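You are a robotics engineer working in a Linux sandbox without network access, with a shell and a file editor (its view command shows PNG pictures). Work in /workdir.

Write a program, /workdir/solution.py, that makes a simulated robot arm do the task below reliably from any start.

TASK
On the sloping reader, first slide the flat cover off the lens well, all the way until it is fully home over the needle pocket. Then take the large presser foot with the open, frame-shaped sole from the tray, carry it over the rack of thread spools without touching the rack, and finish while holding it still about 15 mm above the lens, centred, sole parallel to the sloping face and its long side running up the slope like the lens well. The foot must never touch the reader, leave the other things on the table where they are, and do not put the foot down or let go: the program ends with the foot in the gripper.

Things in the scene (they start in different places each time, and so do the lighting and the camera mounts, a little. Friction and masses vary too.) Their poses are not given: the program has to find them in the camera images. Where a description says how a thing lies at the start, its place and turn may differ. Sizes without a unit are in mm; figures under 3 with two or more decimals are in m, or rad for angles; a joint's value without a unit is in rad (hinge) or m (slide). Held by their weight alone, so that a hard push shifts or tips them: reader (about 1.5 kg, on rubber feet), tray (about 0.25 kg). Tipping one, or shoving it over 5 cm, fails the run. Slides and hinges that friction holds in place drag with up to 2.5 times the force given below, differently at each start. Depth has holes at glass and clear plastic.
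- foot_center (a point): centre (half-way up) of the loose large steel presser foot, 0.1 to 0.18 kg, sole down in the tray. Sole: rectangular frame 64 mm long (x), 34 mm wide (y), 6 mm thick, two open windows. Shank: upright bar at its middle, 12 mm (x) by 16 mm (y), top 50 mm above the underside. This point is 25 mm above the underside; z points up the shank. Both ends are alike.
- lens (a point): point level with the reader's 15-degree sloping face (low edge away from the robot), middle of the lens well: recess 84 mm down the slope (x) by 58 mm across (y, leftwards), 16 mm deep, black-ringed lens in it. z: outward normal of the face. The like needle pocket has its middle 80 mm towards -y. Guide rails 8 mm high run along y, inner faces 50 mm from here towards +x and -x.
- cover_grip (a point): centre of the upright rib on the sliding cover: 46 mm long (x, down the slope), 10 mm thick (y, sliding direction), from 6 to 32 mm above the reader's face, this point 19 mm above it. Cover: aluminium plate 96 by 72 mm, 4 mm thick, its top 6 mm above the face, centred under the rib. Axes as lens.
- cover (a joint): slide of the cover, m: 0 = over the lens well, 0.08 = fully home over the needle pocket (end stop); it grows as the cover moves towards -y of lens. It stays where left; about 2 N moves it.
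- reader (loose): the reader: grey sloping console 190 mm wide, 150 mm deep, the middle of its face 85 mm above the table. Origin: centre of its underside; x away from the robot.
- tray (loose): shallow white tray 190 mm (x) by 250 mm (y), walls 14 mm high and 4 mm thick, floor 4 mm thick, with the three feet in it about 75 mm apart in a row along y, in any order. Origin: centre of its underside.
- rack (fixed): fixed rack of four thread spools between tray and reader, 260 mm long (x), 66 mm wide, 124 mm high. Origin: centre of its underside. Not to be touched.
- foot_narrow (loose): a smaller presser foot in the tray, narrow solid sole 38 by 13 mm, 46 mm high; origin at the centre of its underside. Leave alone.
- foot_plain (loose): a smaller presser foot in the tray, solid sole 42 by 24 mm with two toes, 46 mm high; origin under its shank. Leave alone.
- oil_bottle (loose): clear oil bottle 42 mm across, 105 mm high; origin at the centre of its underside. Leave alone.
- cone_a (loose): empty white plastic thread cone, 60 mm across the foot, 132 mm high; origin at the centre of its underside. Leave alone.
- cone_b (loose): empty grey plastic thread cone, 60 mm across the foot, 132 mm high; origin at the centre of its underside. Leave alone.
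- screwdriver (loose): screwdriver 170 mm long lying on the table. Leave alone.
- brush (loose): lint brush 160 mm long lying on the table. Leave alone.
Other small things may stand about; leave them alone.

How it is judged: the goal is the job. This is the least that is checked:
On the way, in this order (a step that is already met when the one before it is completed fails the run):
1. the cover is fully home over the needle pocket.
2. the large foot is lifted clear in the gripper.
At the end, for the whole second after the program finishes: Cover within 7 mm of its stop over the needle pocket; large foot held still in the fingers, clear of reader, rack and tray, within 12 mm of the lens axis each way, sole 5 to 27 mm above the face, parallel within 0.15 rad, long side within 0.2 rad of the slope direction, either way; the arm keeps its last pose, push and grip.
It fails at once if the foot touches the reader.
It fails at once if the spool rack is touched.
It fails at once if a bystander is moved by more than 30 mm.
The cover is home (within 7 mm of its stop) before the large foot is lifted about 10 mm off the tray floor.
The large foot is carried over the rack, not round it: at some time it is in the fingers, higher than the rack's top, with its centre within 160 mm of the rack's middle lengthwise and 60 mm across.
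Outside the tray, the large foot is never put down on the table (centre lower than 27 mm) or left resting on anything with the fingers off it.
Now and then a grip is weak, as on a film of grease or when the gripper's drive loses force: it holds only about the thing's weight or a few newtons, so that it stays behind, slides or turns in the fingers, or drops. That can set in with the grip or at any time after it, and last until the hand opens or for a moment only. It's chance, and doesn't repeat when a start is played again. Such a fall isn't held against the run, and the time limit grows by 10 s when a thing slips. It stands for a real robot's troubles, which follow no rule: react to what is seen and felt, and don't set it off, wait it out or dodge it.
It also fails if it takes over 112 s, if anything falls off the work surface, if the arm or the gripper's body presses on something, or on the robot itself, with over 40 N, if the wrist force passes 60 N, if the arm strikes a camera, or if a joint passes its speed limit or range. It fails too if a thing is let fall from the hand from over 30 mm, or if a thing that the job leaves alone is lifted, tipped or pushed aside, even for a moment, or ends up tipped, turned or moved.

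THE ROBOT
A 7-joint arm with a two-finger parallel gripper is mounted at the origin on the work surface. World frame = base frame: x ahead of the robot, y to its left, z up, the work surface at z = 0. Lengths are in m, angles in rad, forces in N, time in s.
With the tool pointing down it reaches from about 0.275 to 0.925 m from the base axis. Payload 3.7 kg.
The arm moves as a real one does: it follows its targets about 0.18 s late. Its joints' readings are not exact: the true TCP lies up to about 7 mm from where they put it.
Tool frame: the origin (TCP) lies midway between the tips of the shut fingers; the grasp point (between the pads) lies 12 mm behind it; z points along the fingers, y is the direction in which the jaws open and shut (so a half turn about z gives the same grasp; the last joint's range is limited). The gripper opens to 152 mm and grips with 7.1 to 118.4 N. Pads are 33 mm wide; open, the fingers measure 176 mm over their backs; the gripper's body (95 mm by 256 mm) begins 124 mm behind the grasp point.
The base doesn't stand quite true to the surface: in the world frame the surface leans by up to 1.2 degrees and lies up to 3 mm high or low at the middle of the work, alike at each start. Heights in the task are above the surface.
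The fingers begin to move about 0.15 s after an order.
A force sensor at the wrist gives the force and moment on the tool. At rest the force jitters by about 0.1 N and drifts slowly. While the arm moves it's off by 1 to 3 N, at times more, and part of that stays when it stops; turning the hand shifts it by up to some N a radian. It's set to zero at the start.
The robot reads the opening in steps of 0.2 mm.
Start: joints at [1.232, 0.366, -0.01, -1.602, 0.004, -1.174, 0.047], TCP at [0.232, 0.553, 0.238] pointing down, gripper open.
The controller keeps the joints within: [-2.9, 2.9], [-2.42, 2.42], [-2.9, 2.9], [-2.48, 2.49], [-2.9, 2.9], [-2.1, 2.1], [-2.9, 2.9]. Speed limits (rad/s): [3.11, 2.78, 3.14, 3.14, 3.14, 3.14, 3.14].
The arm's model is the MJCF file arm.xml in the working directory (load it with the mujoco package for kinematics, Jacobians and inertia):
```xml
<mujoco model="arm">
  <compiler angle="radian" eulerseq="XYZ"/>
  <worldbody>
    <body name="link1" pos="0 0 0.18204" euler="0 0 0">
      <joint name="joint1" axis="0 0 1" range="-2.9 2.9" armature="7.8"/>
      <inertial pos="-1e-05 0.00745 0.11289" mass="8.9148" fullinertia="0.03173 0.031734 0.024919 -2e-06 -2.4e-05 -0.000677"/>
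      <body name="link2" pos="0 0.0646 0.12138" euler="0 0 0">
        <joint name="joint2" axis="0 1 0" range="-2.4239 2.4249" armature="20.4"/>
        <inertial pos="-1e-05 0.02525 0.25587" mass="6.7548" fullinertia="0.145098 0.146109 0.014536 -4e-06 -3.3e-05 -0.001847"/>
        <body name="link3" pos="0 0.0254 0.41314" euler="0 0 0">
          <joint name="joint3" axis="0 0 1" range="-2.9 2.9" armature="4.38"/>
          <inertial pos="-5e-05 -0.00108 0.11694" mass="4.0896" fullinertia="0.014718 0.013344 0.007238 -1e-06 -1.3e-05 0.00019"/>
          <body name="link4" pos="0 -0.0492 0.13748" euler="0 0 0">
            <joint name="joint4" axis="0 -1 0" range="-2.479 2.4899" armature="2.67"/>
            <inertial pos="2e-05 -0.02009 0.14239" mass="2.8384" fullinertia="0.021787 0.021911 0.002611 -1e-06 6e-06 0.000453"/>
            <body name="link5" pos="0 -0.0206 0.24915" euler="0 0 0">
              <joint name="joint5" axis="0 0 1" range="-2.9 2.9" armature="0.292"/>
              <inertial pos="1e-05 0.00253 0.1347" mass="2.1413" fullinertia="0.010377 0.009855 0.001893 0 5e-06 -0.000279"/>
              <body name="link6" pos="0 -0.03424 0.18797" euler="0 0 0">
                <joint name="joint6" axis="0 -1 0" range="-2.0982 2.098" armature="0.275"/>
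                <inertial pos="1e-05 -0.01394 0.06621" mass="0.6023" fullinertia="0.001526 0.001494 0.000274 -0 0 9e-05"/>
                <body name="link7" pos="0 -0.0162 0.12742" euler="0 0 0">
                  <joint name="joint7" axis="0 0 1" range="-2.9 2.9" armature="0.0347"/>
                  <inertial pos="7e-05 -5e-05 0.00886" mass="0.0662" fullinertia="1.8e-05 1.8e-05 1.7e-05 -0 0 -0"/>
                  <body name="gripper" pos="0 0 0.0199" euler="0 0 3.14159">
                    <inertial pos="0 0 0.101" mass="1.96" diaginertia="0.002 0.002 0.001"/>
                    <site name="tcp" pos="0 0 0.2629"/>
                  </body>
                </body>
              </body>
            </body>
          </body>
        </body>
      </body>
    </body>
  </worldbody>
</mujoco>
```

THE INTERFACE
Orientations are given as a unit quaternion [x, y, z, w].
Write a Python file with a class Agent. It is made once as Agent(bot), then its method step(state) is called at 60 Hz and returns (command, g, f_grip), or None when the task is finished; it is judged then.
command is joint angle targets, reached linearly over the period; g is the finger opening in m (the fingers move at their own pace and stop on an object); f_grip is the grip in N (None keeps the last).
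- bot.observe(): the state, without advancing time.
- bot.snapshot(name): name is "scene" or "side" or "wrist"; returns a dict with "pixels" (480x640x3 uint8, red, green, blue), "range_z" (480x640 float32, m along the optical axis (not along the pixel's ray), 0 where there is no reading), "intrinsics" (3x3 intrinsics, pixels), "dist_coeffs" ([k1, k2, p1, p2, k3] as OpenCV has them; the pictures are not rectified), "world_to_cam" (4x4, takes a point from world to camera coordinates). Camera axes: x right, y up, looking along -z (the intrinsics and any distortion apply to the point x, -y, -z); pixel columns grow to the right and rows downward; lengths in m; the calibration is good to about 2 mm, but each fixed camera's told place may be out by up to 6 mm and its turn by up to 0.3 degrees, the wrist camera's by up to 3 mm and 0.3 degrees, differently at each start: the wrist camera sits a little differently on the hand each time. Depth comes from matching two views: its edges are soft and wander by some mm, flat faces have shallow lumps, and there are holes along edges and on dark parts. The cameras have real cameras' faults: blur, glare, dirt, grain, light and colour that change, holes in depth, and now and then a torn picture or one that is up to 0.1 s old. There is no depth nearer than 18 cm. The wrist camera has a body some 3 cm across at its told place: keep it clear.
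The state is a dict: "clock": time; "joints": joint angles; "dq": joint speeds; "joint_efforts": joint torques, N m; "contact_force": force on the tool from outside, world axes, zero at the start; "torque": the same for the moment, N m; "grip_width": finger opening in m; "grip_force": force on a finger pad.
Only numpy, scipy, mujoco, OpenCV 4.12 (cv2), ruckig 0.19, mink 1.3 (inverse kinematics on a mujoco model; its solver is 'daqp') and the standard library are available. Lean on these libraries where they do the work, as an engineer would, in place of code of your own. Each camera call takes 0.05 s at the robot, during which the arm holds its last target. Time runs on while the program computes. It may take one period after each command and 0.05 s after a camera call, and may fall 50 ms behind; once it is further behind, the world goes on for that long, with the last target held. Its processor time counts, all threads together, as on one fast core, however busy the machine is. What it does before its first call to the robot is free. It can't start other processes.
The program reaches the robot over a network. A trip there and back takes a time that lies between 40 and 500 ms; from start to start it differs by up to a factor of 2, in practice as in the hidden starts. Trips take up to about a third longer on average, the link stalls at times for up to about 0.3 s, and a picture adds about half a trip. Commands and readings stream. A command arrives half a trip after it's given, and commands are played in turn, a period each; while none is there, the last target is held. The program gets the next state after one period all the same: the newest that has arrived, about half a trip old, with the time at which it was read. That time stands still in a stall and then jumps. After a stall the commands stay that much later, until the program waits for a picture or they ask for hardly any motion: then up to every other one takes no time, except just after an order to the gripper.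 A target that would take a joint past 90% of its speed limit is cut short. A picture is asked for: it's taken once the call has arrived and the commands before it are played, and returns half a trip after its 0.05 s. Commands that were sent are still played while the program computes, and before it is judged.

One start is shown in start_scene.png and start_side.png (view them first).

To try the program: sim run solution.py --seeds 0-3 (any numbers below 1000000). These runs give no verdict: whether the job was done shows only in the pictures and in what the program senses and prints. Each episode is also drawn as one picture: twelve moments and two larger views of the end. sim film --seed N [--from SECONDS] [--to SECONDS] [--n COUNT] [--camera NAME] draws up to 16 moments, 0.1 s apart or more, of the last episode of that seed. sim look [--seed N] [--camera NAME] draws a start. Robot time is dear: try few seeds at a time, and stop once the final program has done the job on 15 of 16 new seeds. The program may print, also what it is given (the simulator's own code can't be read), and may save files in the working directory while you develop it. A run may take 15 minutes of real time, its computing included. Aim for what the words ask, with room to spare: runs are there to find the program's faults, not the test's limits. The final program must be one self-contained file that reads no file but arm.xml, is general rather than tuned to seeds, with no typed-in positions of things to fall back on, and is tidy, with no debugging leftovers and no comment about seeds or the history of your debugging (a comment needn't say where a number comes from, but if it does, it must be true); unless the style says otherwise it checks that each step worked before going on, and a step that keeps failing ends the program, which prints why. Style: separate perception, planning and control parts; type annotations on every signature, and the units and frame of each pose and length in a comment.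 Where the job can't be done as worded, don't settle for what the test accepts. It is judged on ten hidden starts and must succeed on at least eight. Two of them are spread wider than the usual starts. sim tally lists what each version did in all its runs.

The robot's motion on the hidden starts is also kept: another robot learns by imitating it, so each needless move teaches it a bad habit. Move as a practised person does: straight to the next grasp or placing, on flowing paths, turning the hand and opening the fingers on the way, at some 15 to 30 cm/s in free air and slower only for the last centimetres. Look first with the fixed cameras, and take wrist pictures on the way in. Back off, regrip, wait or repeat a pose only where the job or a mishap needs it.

View /workdir/start_scene.png

View /workdir/start_side.png

```bash
cd /workdir; ls -la; cat arm.xml | head -5; sim --help; nproc; python -V
```

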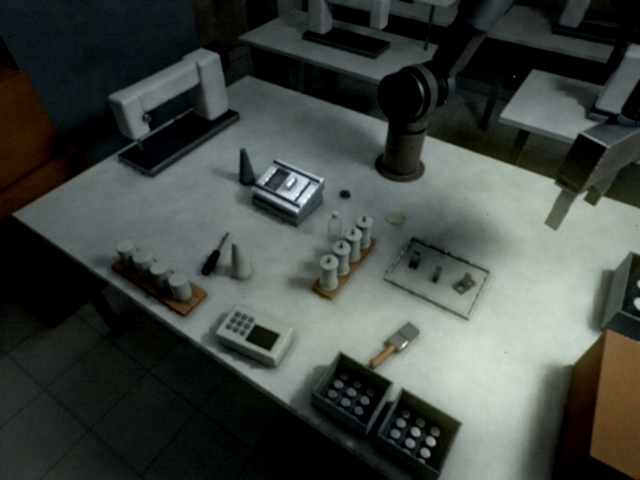

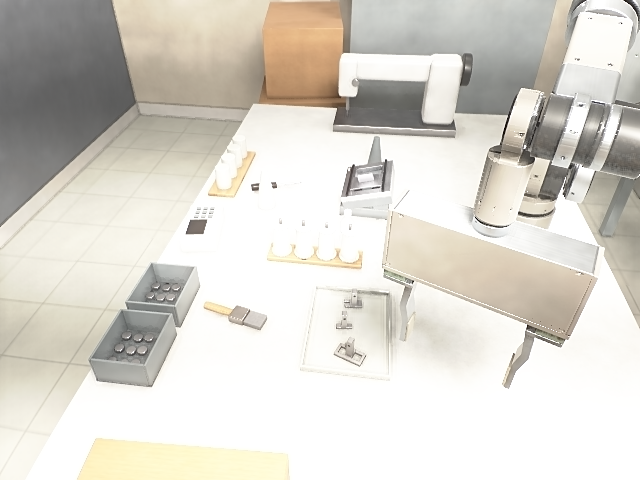

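```text
total 620
drwxr-xr-x  3 agent agent   4096 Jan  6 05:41 .
drwxr-xr-x 23 root  root    4096 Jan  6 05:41 ..
-rw-r--r--  1 agent agent   2421 Jan  1  1970 arm.xml
drwxr-xr-x  2 agent agent   4096 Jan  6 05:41 pics
-rw-r--r--  1 agent agent 362764 Jan  1  1970 start_scene.png
-rw-r--r--  1 agent agent 252631 Jan  1  1970 start_side.png
<mujoco model="arm">
  <compiler angle="radian" eulerseq="XYZ"/>
  <worldbody>
    <body name="link1" pos="0 0 0.18204" euler="0 0 0">
      <joint name="joint1" axis="0 0 1" range="-2.9 2.9" armature="7.8"/>
usage: sim [-h] {run,look,film,tally} ...

positional arguments:
  {run,look,film,tally}

options:
  -h, --help            show this help message and exit
4
Python 3.13.15
```

```bash
cd /workdir; sim run --help; sim look --help; sim film --help; sim tally --help; ls pics; pip list 2>/dev/null
```

```text
usage: sim run [-h] [--seeds SEEDS] [--film] program

positional arguments:
  program

options:
  -h, --help     show this help message and exit
  --seeds SEEDS
  --film
usage: sim look [-h] [--seed SEED] [--camera CAMERA]

options:
  -h, --help       show this help message and exit
  --seed SEED
  --camera CAMERA
usage: sim film [-h] [--seed SEED] [--from START] [--to STOP] [--n N]
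                [--camera CAMERA]

options:
  -h, --help       show this help message and exit
  --seed SEED
  --from START
  --to STOP
  --n N
  --camera CAMERA
usage: sim tally [-h] [program]

positional arguments:
  program

options:
  -h, --help  show this help message and exit
```

```bash
cd /workdir; mkdir -p data dev; cat > dev/cap.py <<'E'
import numpy as np, pickle, time, os
class Agent:
    def __init__(s, bot):
        s.bot=bot; s.n=0
    def step(s, st):
        out={'state':st}
        print(st)
        for k in ['scene','side','wrist','scene','side']:
            t0=s.bot.observe()['clock']
            out.setdefault(k,[]).append(s.bot.snapshot(k))
            print(k,t0,s.bot.observe()['clock'])
        i=len([f for f in os.listdir('/workdir/data') if f.startswith('cap')])
        pickle.dump(out,open(f'/workdir/data/cap{i}.pkl','wb'))
        return None
E
time sim run dev/cap.py --seeds 0-0; ls data pics
```

```text
seed 0: ran (3.81 s)
  peaks (forces smoothed over 0.04 s; joint_speed as a share of its limit): {'wrist_N': 0.03, 'joint_speed': 0.0}
  printed:
    {'clock': 0.0, 'joints': array([ 1.23181171,  0.36686219, -0.00997858, -1.60257129,  0.00403866,
           -1.17370382,  0.04680977]), 'dq': array([-0.00110398, -0.00069092, -0.00115232, -0.00014754,  0.00066299,
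            0.00248031,  0.0002402 ]), 'joint_efforts': array([-5.96353000e-01, -5.03572358e+01, -2.83438874e+00,  2.86054030e+01,
           -1.21837583e+00, -5.61298003e-02,  3.60839413e-03]), 'contact_force': array([0., 0., 0.]), 'torque': array([-0.00136607, -0.00088362, -0.00205479]), 'grip_force': 0.0, 'grip_width': 0.15249000000000001}
    scene 0.0 0.3417
    side 0.3417 0.85
    wrist 0.85 1.3667
    scene 1.3667 1.85
    side 1.85 2.3583
1 run
data:
cap0.pkl

pics:

real	0m9.398s
user	0m0.049s
sys	0m0.008s
```

```bash
cd /workdir; sim run dev/cap.py --seeds 1-11 | grep -E "seed|scene|side"; ls data pics; cat > dev/v.py <<'E'
import pickle,numpy as np,cv2
np.set_printoptions(precision=4,suppress=True)
for i in range(3):
  d=pickle.load(open(f'data/cap{i}.pkl','rb'))
  for k in ['scene','side','wrist']:
    s=d[k][0]; print(k,s['intrinsics'].ravel(),s['dist_coeffs']); print(np.linalg.inv(s['world_to_cam']), s.keys())
E
python dev/v.py
```

```text
seed 1: ran (5.27 s)
    scene 0.0 0.525
    side 0.525 1.3667
    scene 2.0583 2.975
    side 2.975 3.725
seed 2: ran (4.43 s)
    scene 0.0 0.4167
    side 0.4167 1.0333
    scene 1.6333 2.375
    side 2.375 2.9
seed 3: ran (5.16 s)
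    scene 0.0 0.5583
    side 0.5583 1.3
    scene 2.0833 2.875
    side 2.875 3.625
seed 4: ran (3.83 s)
    scene 0.0 0.3417
    side 0.3417 0.8
    scene 1.3417 1.8417
    side 1.8417 2.3917
seed 5: ran (4.68 s)
    scene 0.0 0.525
    side 0.525 1.175
    scene 1.8 2.55
    side 2.55 3.1583
seed 6: ran (5.23 s)
    scene 0.0 0.4667
    side 0.4667 1.3917
    scene 2.1 2.9
    side 2.9 3.6667
seed 7: ran (3.85 s)
    scene 0.0 0.4417
    side 0.4417 0.925
    scene 1.4333 1.875
    side 1.875 2.4083
seed 8: ran (5.93 s)
    scene 0.0 0.7
    side 0.7 1.675
    scene 2.5917 3.4083
    side 3.4083 4.3833
seed 9: ran (4.02 s)
    scene 0.0 0.4333
    side 0.4333 0.9833
    scene 1.475 2.0
    side 2.0 2.5083
seed 10: ran (5.51 s)
    scene 0.0 0.525
    side 0.525 1.375
    scene 2.2167 3.1083
    side 3.1083 3.9667
seed 11: ran (4.66 s)
    scene 0.0 0.5
    side 0.5 1.2083
    scene 1.8167 2.4917
    side 2.4917 3.0417
data:
cap0.pkl
cap1.pkl
cap10.pkl
cap11.pkl
cap2.pkl
cap3.pkl
cap4.pkl
cap5.pkl
cap6.pkl
cap7.pkl
cap8.pkl
cap9.pkl

pics:
scene [426.5867   0.     319.5      0.     426.5867 239.5      0.       0.
   1.    ] [-0.05  0.06  0.    0.    0.  ]
[[-0.5665 -0.6121  0.5517  1.2128]
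 [ 0.8236 -0.4432  0.3539  0.448 ]
 [ 0.0279  0.6549  0.7552  1.001 ]
 [ 0.      0.      0.      1.    ]] dict_keys(['pixels', 'range_z', 'intrinsics', 'dist_coeffs', 'world_to_cam'])
side [485.    0.  310.5   0.  485.  219.    0.    0.    1. ] [ 0.16 -0.22  0.    0.    0.  ]
[[-0.9868  0.1126 -0.1161  0.3977]
 [-0.1601 -0.5794  0.7991  1.0872]
 [ 0.0228  0.8072  0.5898  0.8841]
 [ 0.      0.      0.      1.    ]] dict_keys(['pixels', 'range_z', 'intrinsics', 'dist_coeffs', 'world_to_cam'])
wrist [393.31   0.   320.57   0.   392.83 239.16   0.     0.     1.  ] [-0.0532  0.0651 -0.0001  0.0002 -0.0228]
[[ 0.9222  0.3781  0.0814  0.2658]
 [-0.3868  0.9018  0.1927  0.6201]
 [-0.0006 -0.2092  0.9779  0.4804]
 [ 0.      0.      0.      1.    ]] dict_keys(['pixels', 'range_z', 'intrinsics', 'dist_coeffs', 'world_to_cam'])
scene [426.5867   0.     319.5      0.     426.5867 239.5      0.       0.
   1.    ] [-0.05  0.06  0.    0.    0.  ]
[[-0.5422 -0.6151  0.5724  1.2288]
 [ 0.8401 -0.4091  0.3562  0.464 ]
 [ 0.0151  0.674   0.7386  0.9878]
 [ 0.      0.      0.      1.    ]] dict_keys(['pixels', 'range_z', 'intrinsics', 'dist_coeffs', 'world_to_cam'])
side [485.    0.  310.5   0.  485.  219.    0.    0.    1. ] [ 0.16 -0.22  0.    0.    0.  ]
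[[-0.9927  0.0819 -0.088   0.4132]
 [-0.1196 -0.5973  0.7931  1.0739]
 [ 0.0124  0.7978  0.6028  0.9127]
 [ 0.      0.      0.      1.    ]] dict_keys(['pixels', 'range_z', 'intrinsics', 'dist_coeffs', 'world_to_cam'])
wrist [393.31   0.   320.57   0.   392.83 239.16   0.     0.     1.  ] [-0.0532  0.0651 -0.0001  0.0002 -0.0228]
[[ 0.9222  0.3781  0.0814  0.2658]
 [-0.3868  0.9018  0.1927  0.6201]
 [-0.0006 -0.2092  0.9779  0.4804]
 [ 0.      0.      0.      1.    ]] dict_keys(['pixels', 'range_z', 'intrinsics', 'dist_coeffs', 'world_to_cam'])
scene [426.5867   0.     319.5      0.     426.5867 239.5      0.       0.
   1.    ] [-0.05  0.06  0.    0.    0.  ]
[[-0.5603 -0.6175  0.5521  1.232 ]
 [ 0.8283 -0.4214  0.3693  0.4544]
 [ 0.0046  0.6642  0.7476  0.9867]
 [ 0.      0.      0.      1.    ]] dict_keys(['pixels', 'range_z', 'intrinsics', 'dist_coeffs', 'world_to_cam'])
side [485.    0.  310.5   0.  485.  219.    0.    0.    1. ] [ 0.16 -0.22  0.    0.    0.  ]
[[-0.9863  0.1055 -0.127   0.3939]
 [-0.1649 -0.5892  0.791   1.1048]
 [ 0.0086  0.8011  0.5985  0.9206]
 [ 0.      0.      0.      1.    ]] dict_keys(['pixels', 'range_z', 'intrinsics', 'dist_coeffs', 'world_to_cam'])
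wrist [393.31   0.   320.57   0.   392.83 239.16   0.     0.     1.  ] [-0.0532  0.0651 -0.0001  0.0002 -0.0228]
[[ 0.9222  0.3781  0.0814  0.2658]
 [-0.3868  0.9018  0.1927  0.6201]
 [-0.0006 -0.2092  0.9779  0.4804]
 [ 0.      0.      0.      1.    ]] dict_keys(['pixels', 'range_z', 'intrinsics', 'dist_coeffs', 'world_to_cam'])
```

```bash
cd /workdir; cat > dev/common.py <<'E'
import pickle,numpy as np,cv2
np.set_printoptions(precision=4,suppress=True,linewidth=150)
def cloud(s):
    K=s['intrinsics'];u,v=np.meshgrid(np.arange(640.),np.arange(480.))
    n=cv2.undistortPointsIter(np.stack([u,v],-1).reshape(-1,1,2),K,np.array(s['dist_coeffs'],float),None,None,(3,20,1e-9)).reshape(480,640,2)
    z=s['range_z'].astype(float)
    p=np.stack([n[...,0]*z,-n[...,1]*z,-z],-1)
    T=np.linalg.inv(s['world_to_cam'])
    return p@T[:3,:3].T+T[:3,3], z>0
def top(P,C,x0=0.1,x1=1.0,y0=-0.6,y1=0.6,res=0.002,zmax=0.16):
    W=int((y1-y0)/res);H=int((x1-x0)/res)
    r=((x1-P[:,0])/res).astype(int);c=((y1-P[:,1])/res).astype(int)
    m=(r>=0)&(r<H)&(c>=0)&(c<W)&(P[:,2]<0.25)
    o=np.argsort(P[m,2]);r=r[m][o];c=c[m][o];z=P[m,2][o]
    h=np.zeros((H,W,3),np.uint8);col=h.copy()
    h[r,c]=cv2.applyColorMap(np.clip((z+0.02)/zmax*255,0,255).astype(np.uint8)[:,None],cv2.COLORMAP_TURBO)[:,0]
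    col[r,c]=C[m][o][:,::-1]
    return h,col
E
cat > dev/v.py <<'E'
from common import *
ims=[];ims2=[]
for i in range(12):
  d=pickle.load(open(f'data/cap{i}.pkl','rb'))
  ims.append(d['scene'][0]['pixels'][:,:,::-1]);ims2.append(d['side'][0]['pixels'][:,:,::-1])
cv2.imwrite('pics/a.png',np.vstack([np.hstack(ims[i:i+3]) for i in range(0,12,3)]))
cv2.imwrite('pics/b.png',np.vstack([np.hstack(ims2[i:i+3]) for i in range(0,12,3)]))
d=pickle.load(open(f'data/cap0.pkl','rb'))
rows=[]
for k in ['scene','side','wrist']:
    s=d[k][0];P,m=cloud(s)
    h=cv2.applyColorMap(np.clip((P[...,2]+0.02)/0.16*255,0,255).astype(np.uint8),cv2.COLORMAP_TURBO);h[~m]=0
    rows.append(np.hstack([s['pixels'][:,:,::-1],h]))
cv2.imwrite('pics/c.png',np.vstack(rows))
E
python dev/v.py
```

View /workdir/pics/a.png

View /workdir/pics/b.png

View /workdir/pics/c.png

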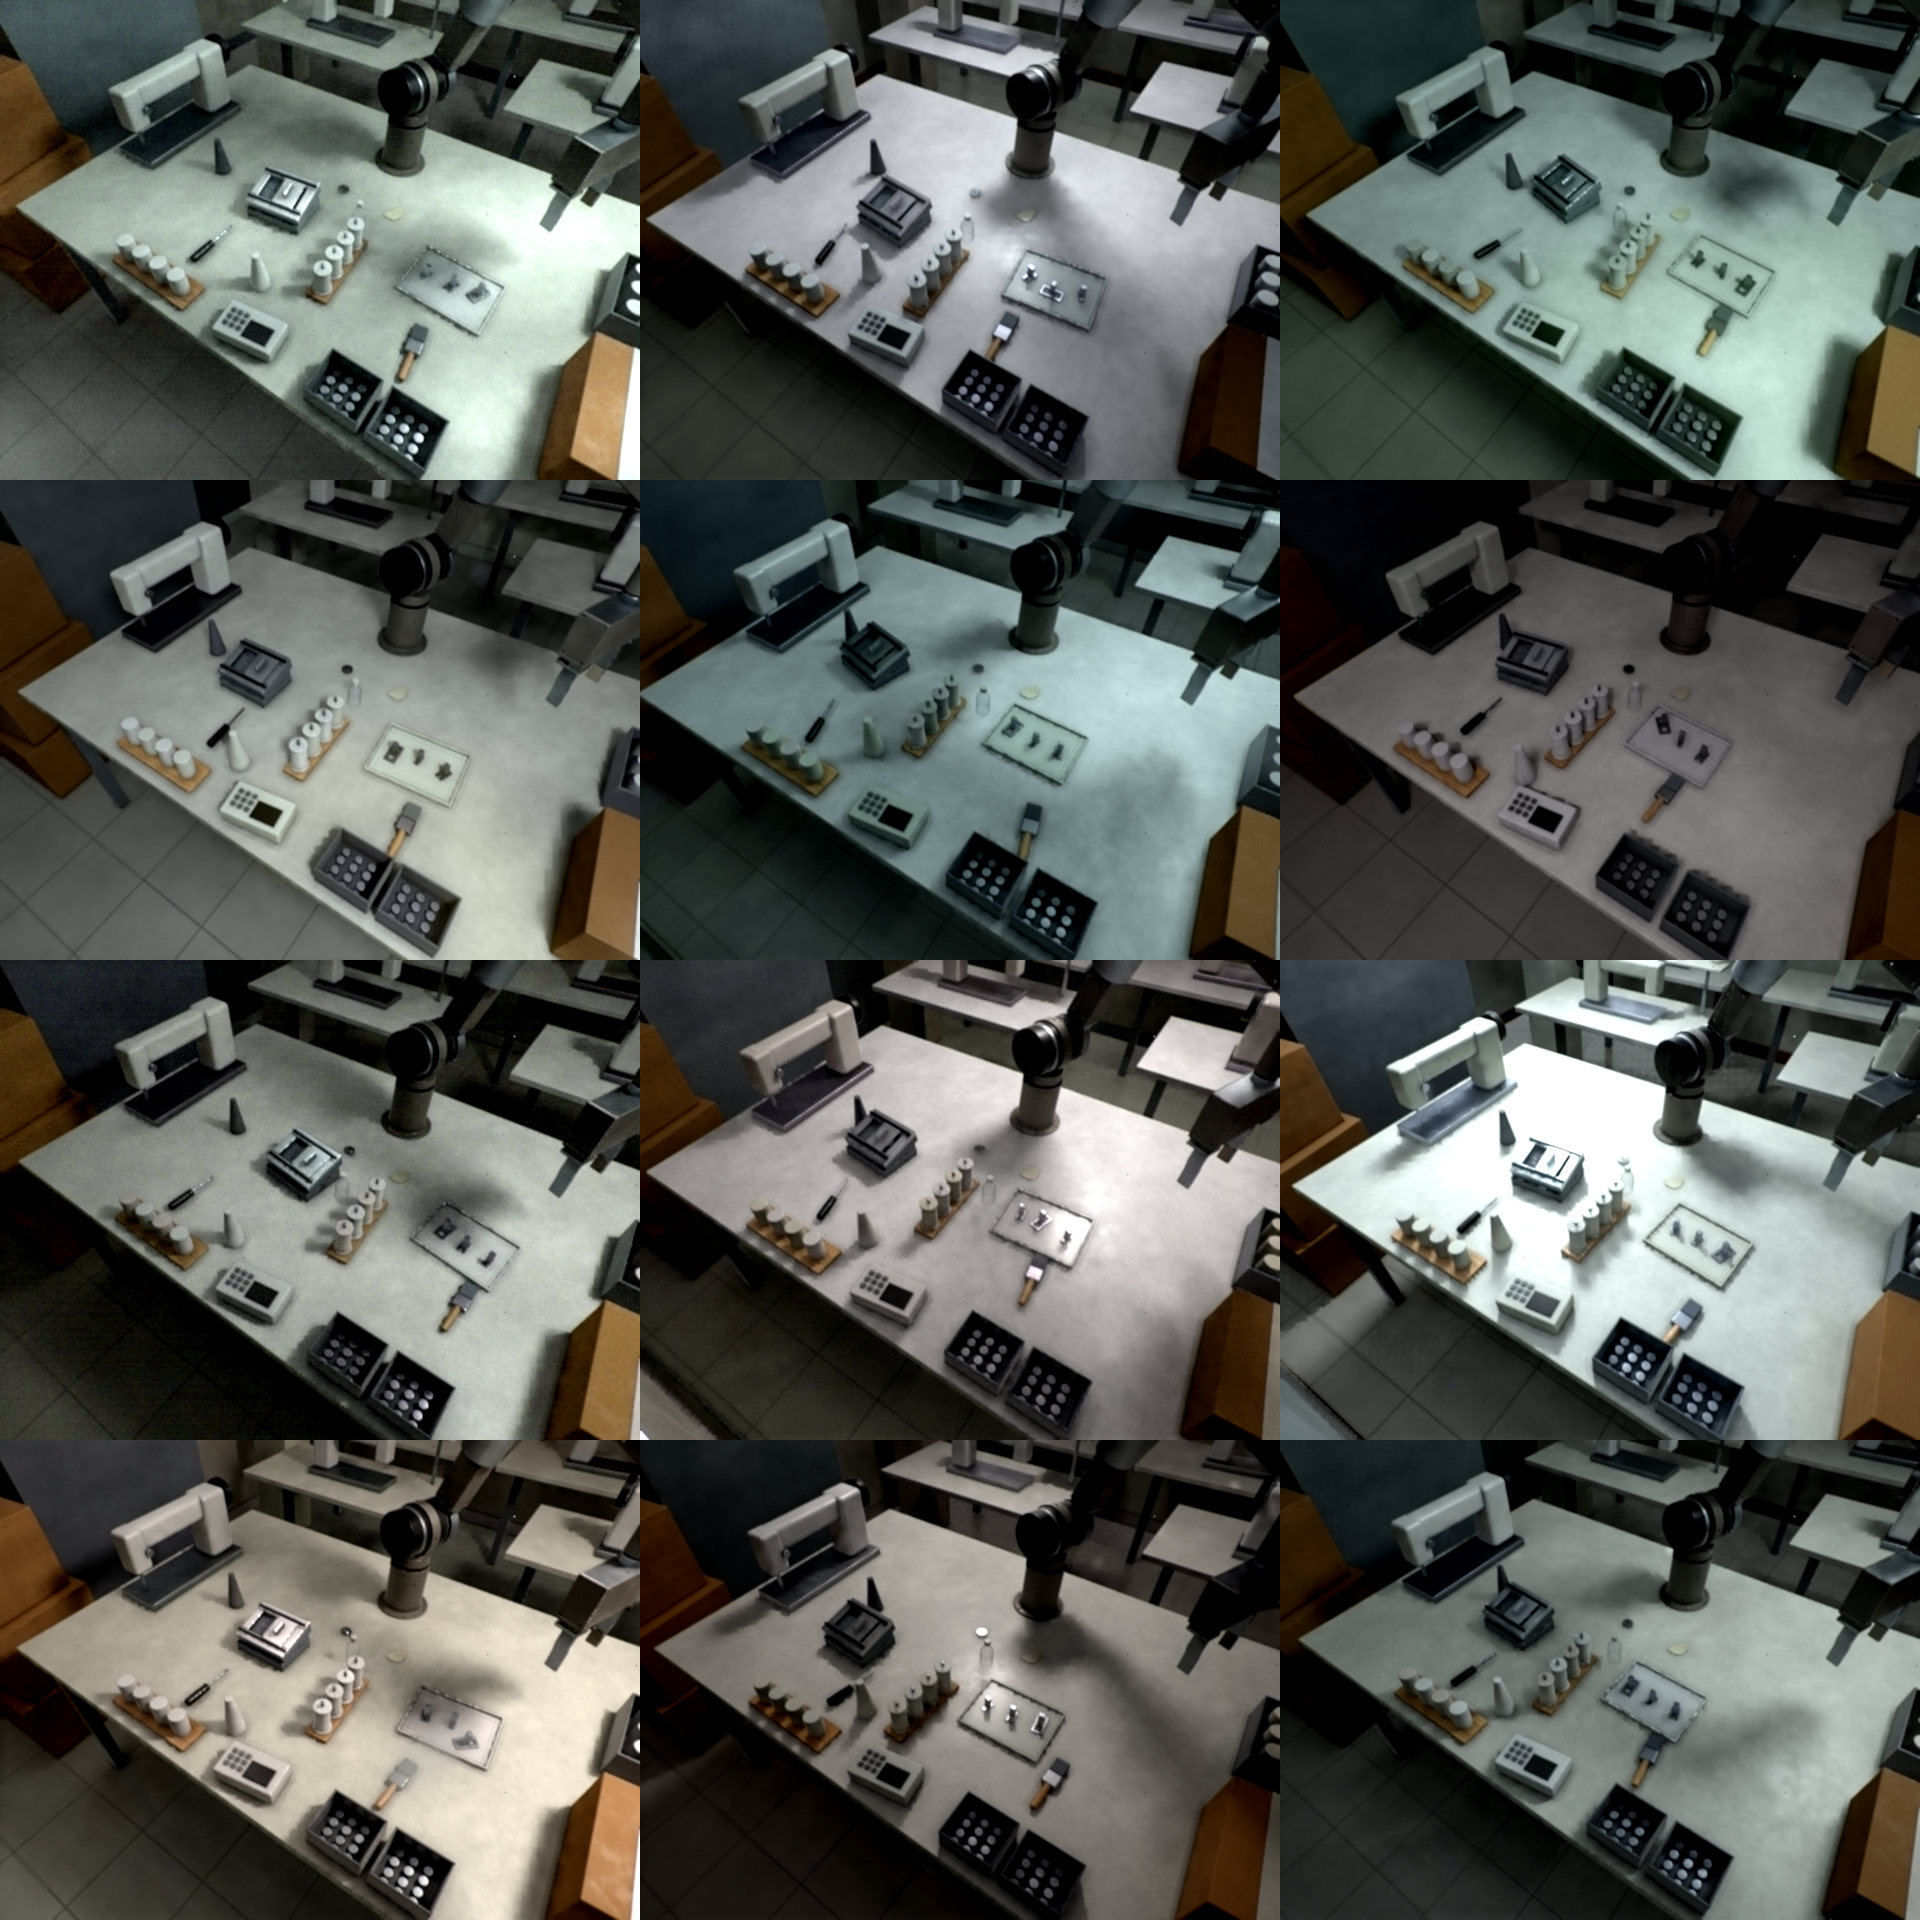

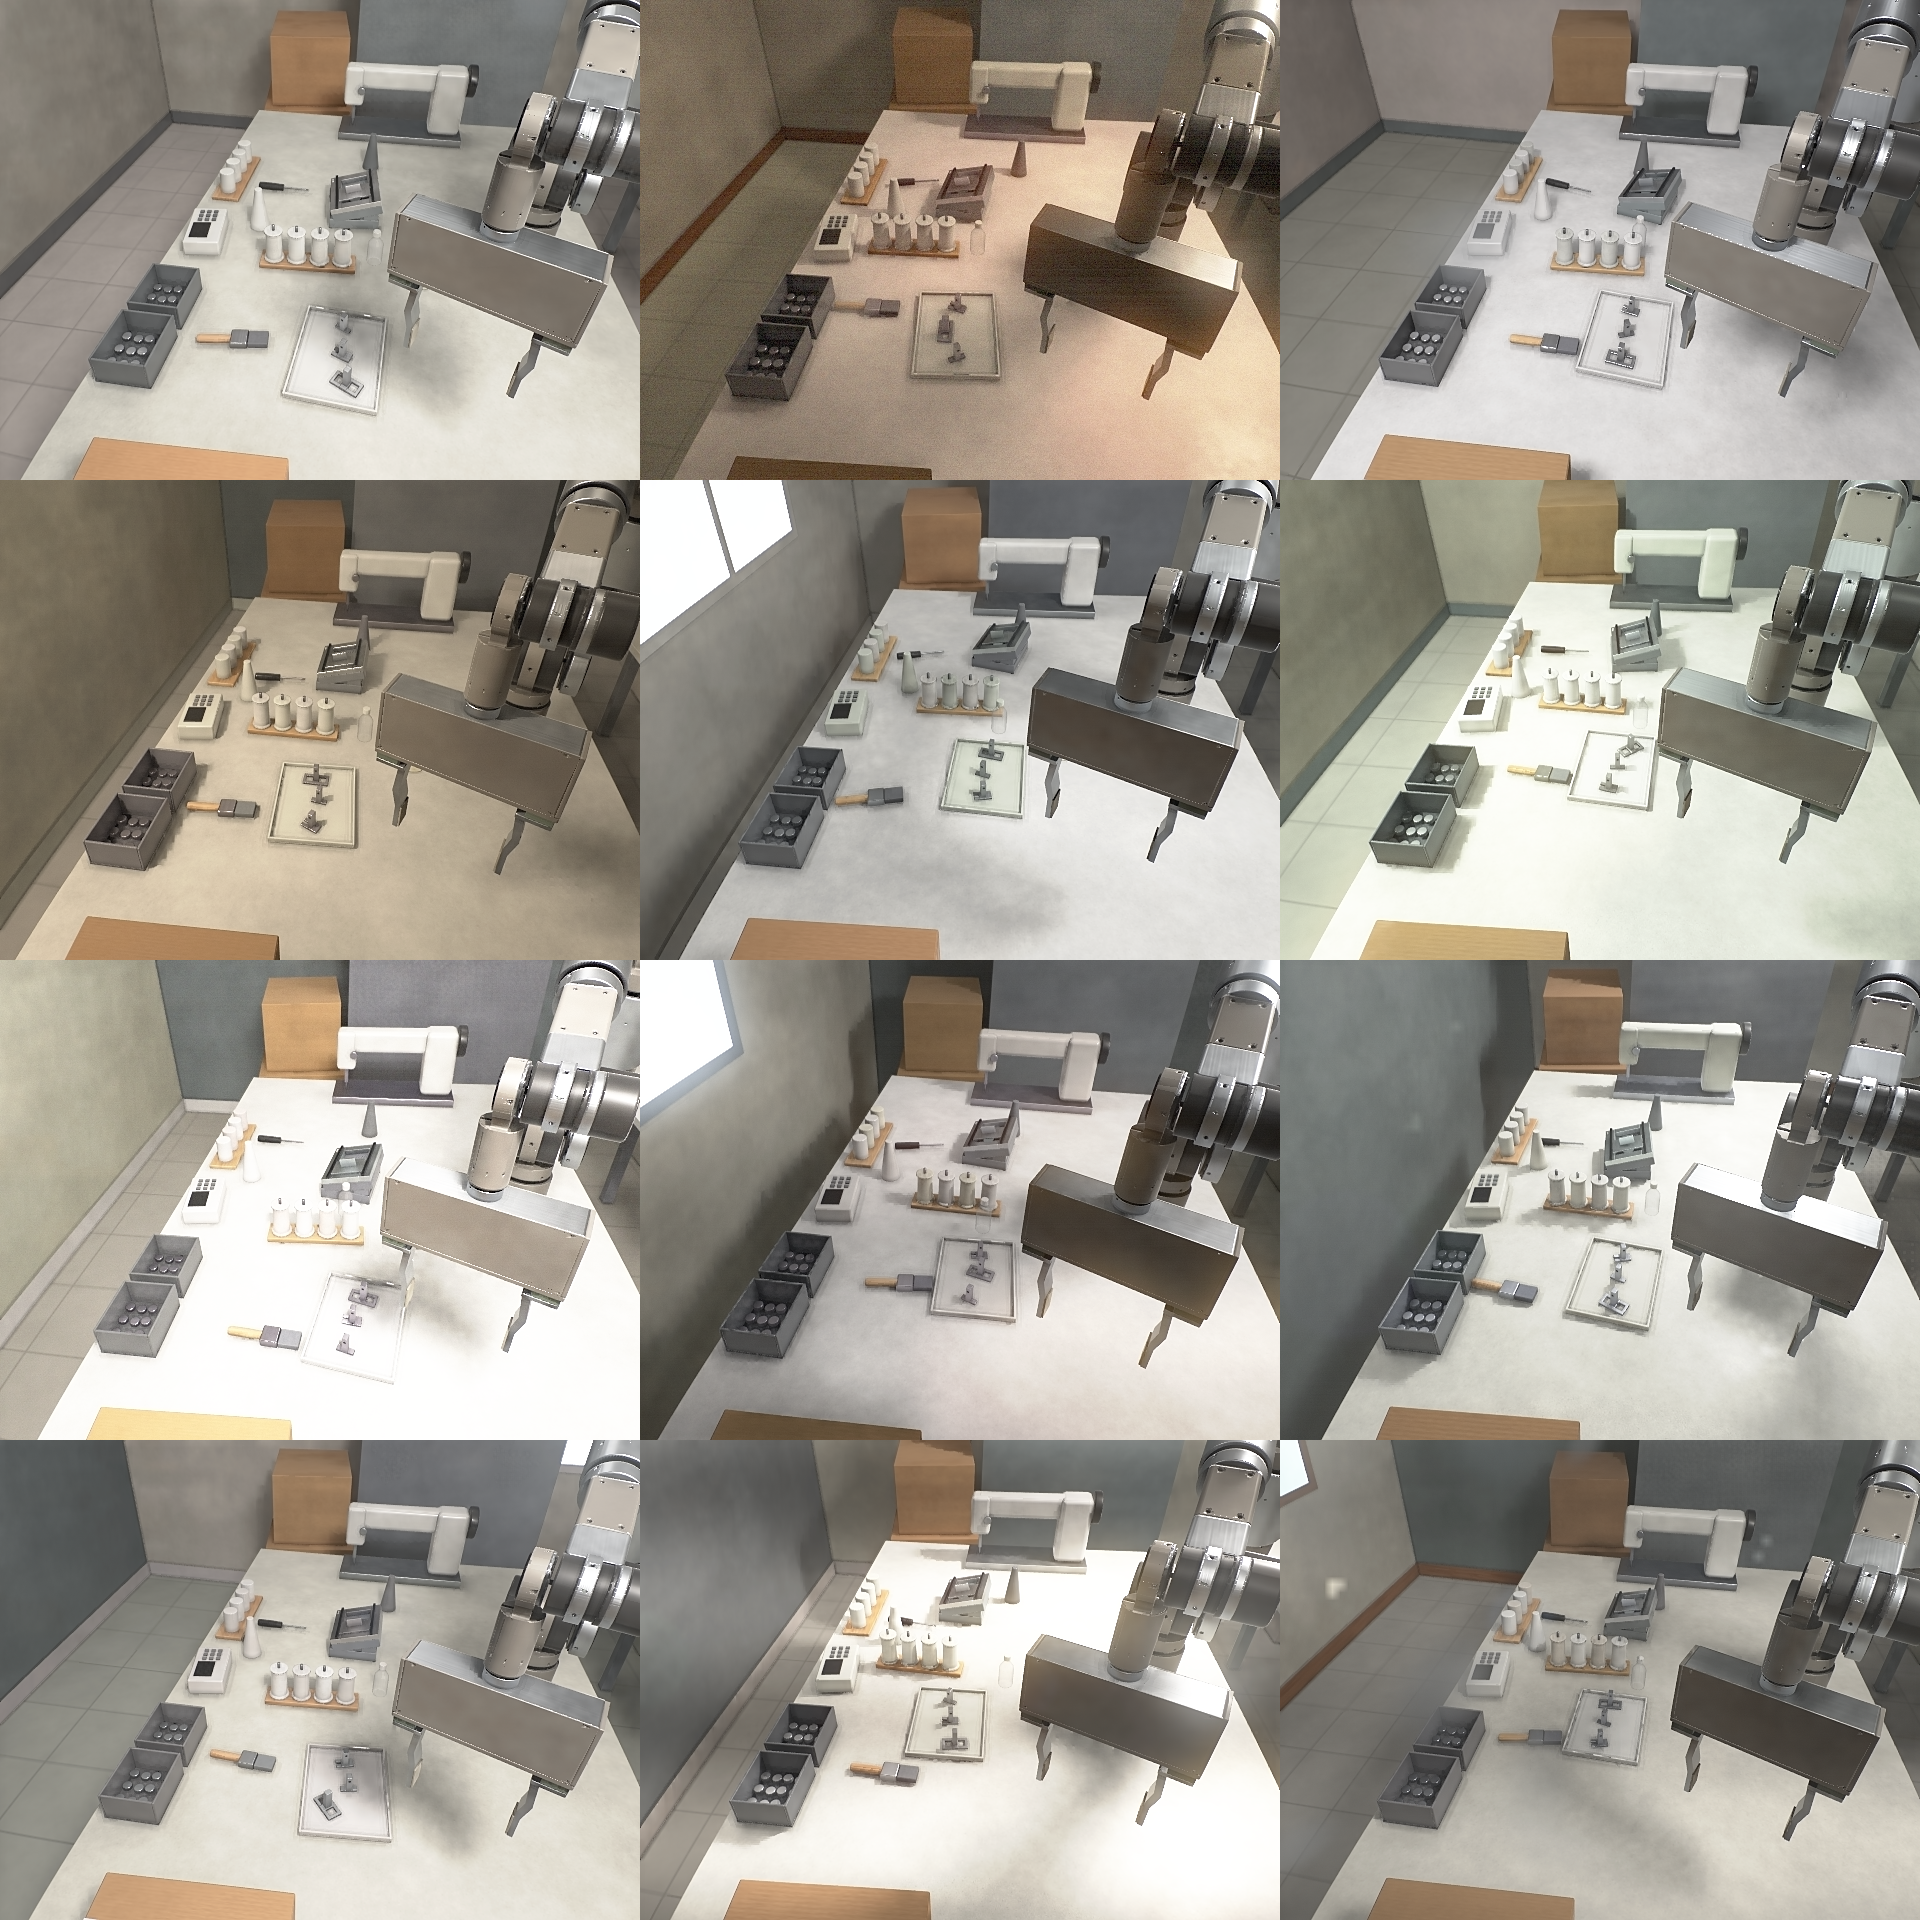

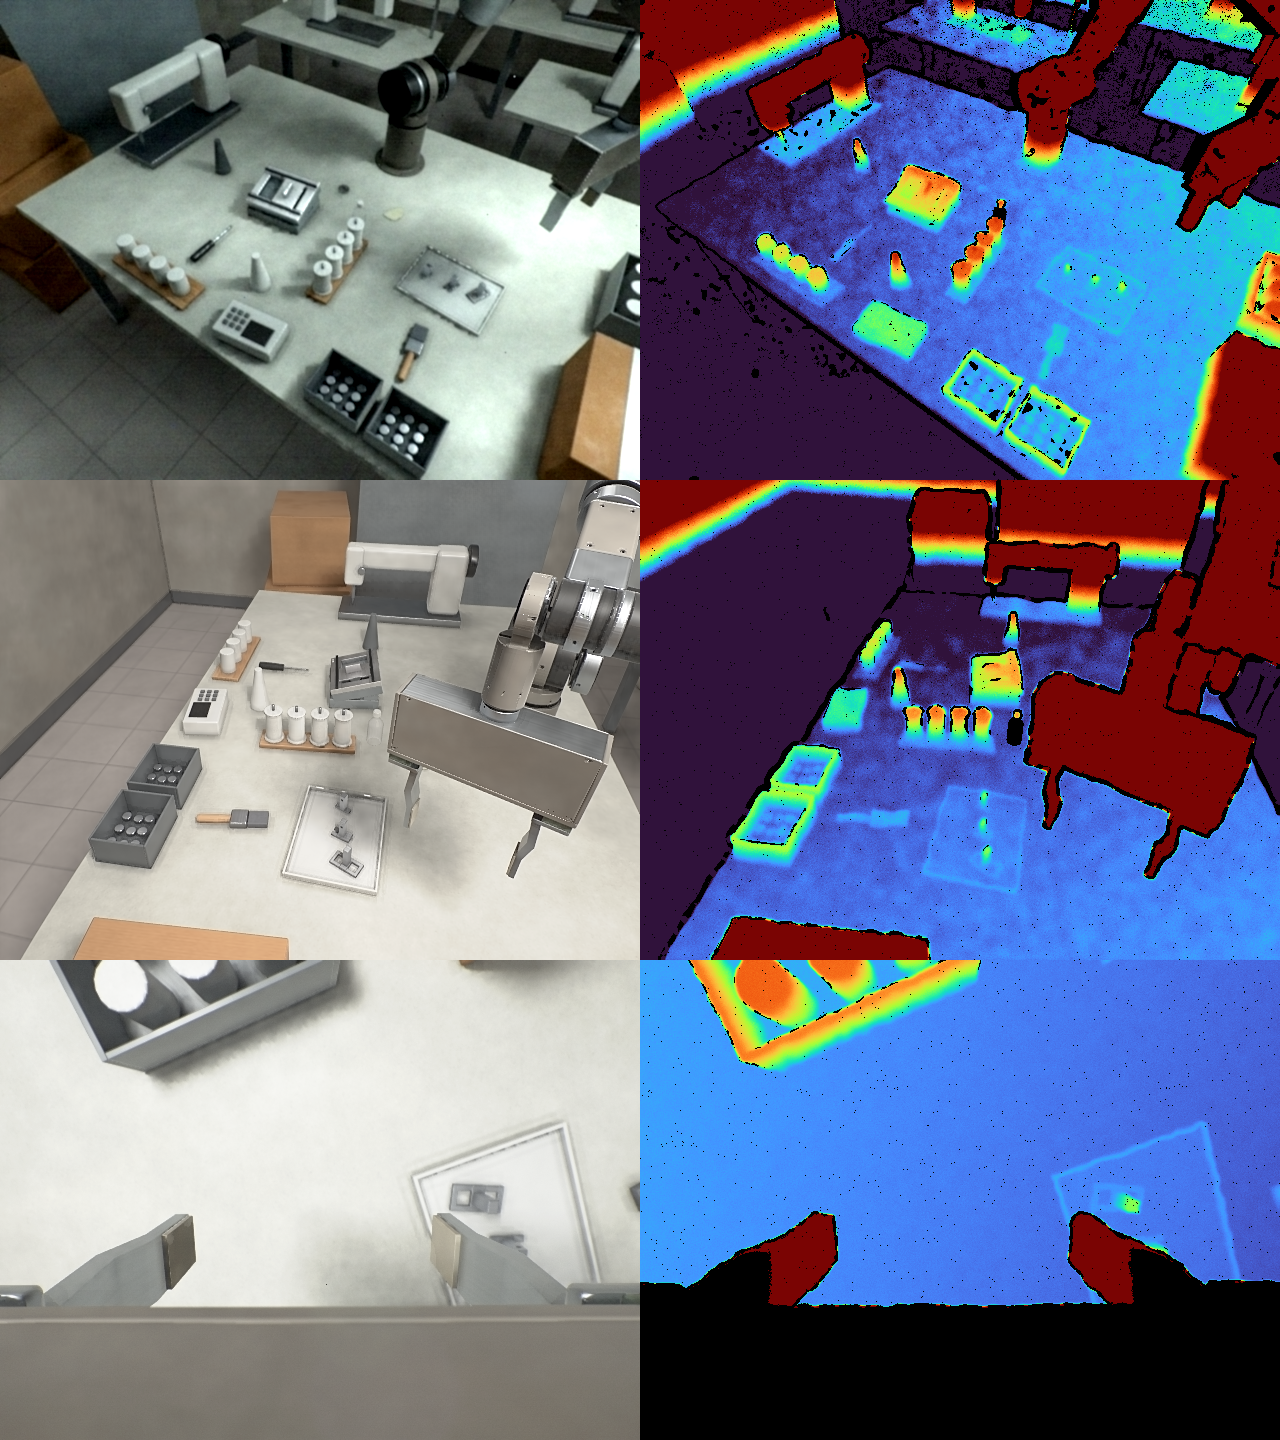

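```bash
cd /workdir; cat >> dev/common.py <<'E'
import mujoco
M=mujoco.MjModel.from_xml_path('/workdir/arm.xml');D=mujoco.MjData(M)
def fk(q):
    D.qpos[:]=q;mujoco.mj_kinematics(M,D);T=np.eye(4);T[:3,:3]=D.site_xmat[0].reshape(3,3);T[:3,3]=D.site_xpos[0];return T
def plane(P):
    m=(P[:,0]>0.2)&(P[:,0]<0.9)&(abs(P[:,1])<0.6)&(abs(P[:,2])<0.04)
    Q=P[m];k=np.ones(len(Q),bool)
    A=np.c_[Q[:,:2],np.ones(len(Q))]
    for t in [0.015,0.008,0.005,0.004,0.004]:
        c=np.linalg.lstsq(A[k],Q[k,2],rcond=None)[0];k=abs(A@c-Q[:,2])<t
    return c,np.std((A@c-Q[:,2])[k])
E
cat > dev/v.py <<'E'
from common import *
rows=[]
for i in range(12):
    d=pickle.load(open(f'data/cap{i}.pkl','rb'))
    T=fk(d['state']['joints'])
    if i<2: print(T);print(np.linalg.inv(T)@np.linalg.inv(d['wrist'][0]['world_to_cam']))
    r=[]
    for k in ['scene','side','wrist']:
        s=d[k][0];P,m=cloud(s);P=P[m];c,sd=plane(P);print(i,k,c,'z@mid',c@[.55,0,1],sd)
        P[:,2]-=P[:,:2]@c[:2]+c[2]
        if k!='wrist': r.append(top(P,s['pixels'][m],res=0.003)[0])
    rows.append(np.hstack(r))
cv2.imwrite('pics/a.png',np.vstack([np.hstack(rows[i:i+2]) for i in range(0,12,2)]))
E
python dev/v.py
```

View /workdir/pics/a.png

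```text
[[ 0.3864  0.9224 -0.0007  0.2316]
 [ 0.9224 -0.3864 -0.0014  0.553 ]
 [-0.0015 -0.0001 -1.      0.2378]
 [ 0.      0.      0.      1.    ]]
[[-0.0004  0.9782  0.2077  0.0747]
 [ 1.      0.0003  0.0006  0.0056]
 [ 0.0005  0.2077 -0.9782 -0.2428]
 [ 0.      0.      0.      1.    ]]
0 scene [-0.0147  0.0221  0.0089] z@mid 0.0008345164228650524 0.0020577820304993936
0 side [-0.0138  0.0206 -0.0011] z@mid -0.008690042922836283 0.0019825555000431818
0 wrist [-0.0162  0.0077  0.0045] z@mid -0.004362497859494127 0.001627919182227166
[[ 0.3863  0.9224 -0.0007  0.2316]
 [ 0.9224 -0.3863 -0.0014  0.553 ]
 [-0.0015 -0.0001 -1.      0.2378]
 [ 0.      0.      0.      1.    ]]
[[-0.0005  0.9782  0.2077  0.0747]
 [ 1.      0.0004  0.0006  0.0056]
 [ 0.0005  0.2077 -0.9782 -0.2428]
 [ 0.      0.      0.      1.    ]]
1 scene [-0.0103  0.0197  0.0069] z@mid 0.0012161321537933608 0.002075698770508406
1 side [-0.0103  0.0212 -0.0054] z@mid -0.011064708797797342 0.0019749139546329716
1 wrist [-0.0122  0.0009  0.0024] z@mid -0.0043464575263779046 0.0014063510736678716
2 scene [-0.0092  0.024   0.0002] z@mid -0.004909810848435737 0.0020557489302005265
2 side [-0.005   0.018  -0.0019] z@mid -0.0046828203423196465 0.0019885124378440696
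2 wrist [-0.0101  0.0078  0.0044] z@mid -0.0011746966141510835 0.0012968134482764255
3 scene [-0.0072  0.0164  0.001 ] z@mid -0.002993526491332178 0.0020511061391087944
3 side [-0.0084  0.0113  0.0078] z@mid 0.003123103076141562 0.001978677888620722
3 wrist [-0.0138  0.0036  0.0082] z@mid 0.000669631723691156 0.001301267434203008
4 scene [-0.0076  0.021  -0.0027] z@mid -0.006841190128796906 0.002029051838396949
4 side [-0.0121  0.016   0.0047] z@mid -0.0018944344628501813 0.001984056609753408
4 wrist [-0.0146  0.0126  0.0013] z@mid -0.006788392163244889 0.0009739281381275121
5 scene [-0.0121  0.0192  0.0084] z@mid 0.0016944738007403865 0.0020162201091955315
5 side [-0.0097  0.0174  0.0075] z@mid 0.0022028430175749522 0.0019404044022255861
5 wrist [-0.0134  0.0105  0.0022] z@mid -0.005203910925594838 0.0009485642528335207
6 scene [-0.0123  0.0171  0.0066] z@mid -0.00017249600819167505 0.0020476478972015887
6 side [-0.0083  0.0193  0.0054] z@mid 0.0007826840158778135 0.0020204031060744756
6 wrist [-0.0144  0.0087  0.0029] z@mid -0.004973097305640127 0.0016490063157037506
7 scene [-0.0067  0.0187  0.0014] z@mid -0.0022534886333418335 0.002032832785631192
7 side [-0.0061  0.016   0.0059] z@mid 0.002542483879766961 0.0019428326659673256
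7 wrist [-0.015   0.0114  0.0059] z@mid -0.0023704801050820233 0.0010263427586902874
8 scene [-0.0066  0.0148  0.0025] z@mid -0.0011509875815742198 0.002047345440878075
8 side [-0.0108  0.0143  0.007 ] z@mid 0.0010358294570203229 0.001966375408497541
8 wrist [-0.0103  0.0066  0.0031] z@mid -0.002573716294035924 0.001207451953142954
9 scene [-0.0075  0.0226  0.0032] z@mid -0.0009403363951930531 0.0020367063246636546
9 side [-0.0127  0.0218 -0.0057] z@mid -0.012642058302786554 0.002010609496711564
9 wrist [-0.0108  0.0098  0.001 ] z@mid -0.004998800858190298 0.0015263865520290507
10 scene [-0.0109  0.0175  0.0073] z@mid 0.001266312012571982 0.0020622638499947863
10 side [-0.0082  0.0174  0.003 ] z@mid -0.001541864399499199 0.0019727886347071467
10 wrist [-0.0095  0.0107  0.0013] z@mid -0.0038794795097104712 0.00096884277399922
11 scene [-0.0045  0.0196 -0.0017] z@mid -0.004223326556715064 0.002033351807060213
11 side [-0.012   0.0192  0.0052] z@mid -0.0013539255456438736 0.0019805074156032353
11 wrist [-0.0157  0.0151 -0.0005] z@mid -0.009155863227611563 0.0009243245306243001
```

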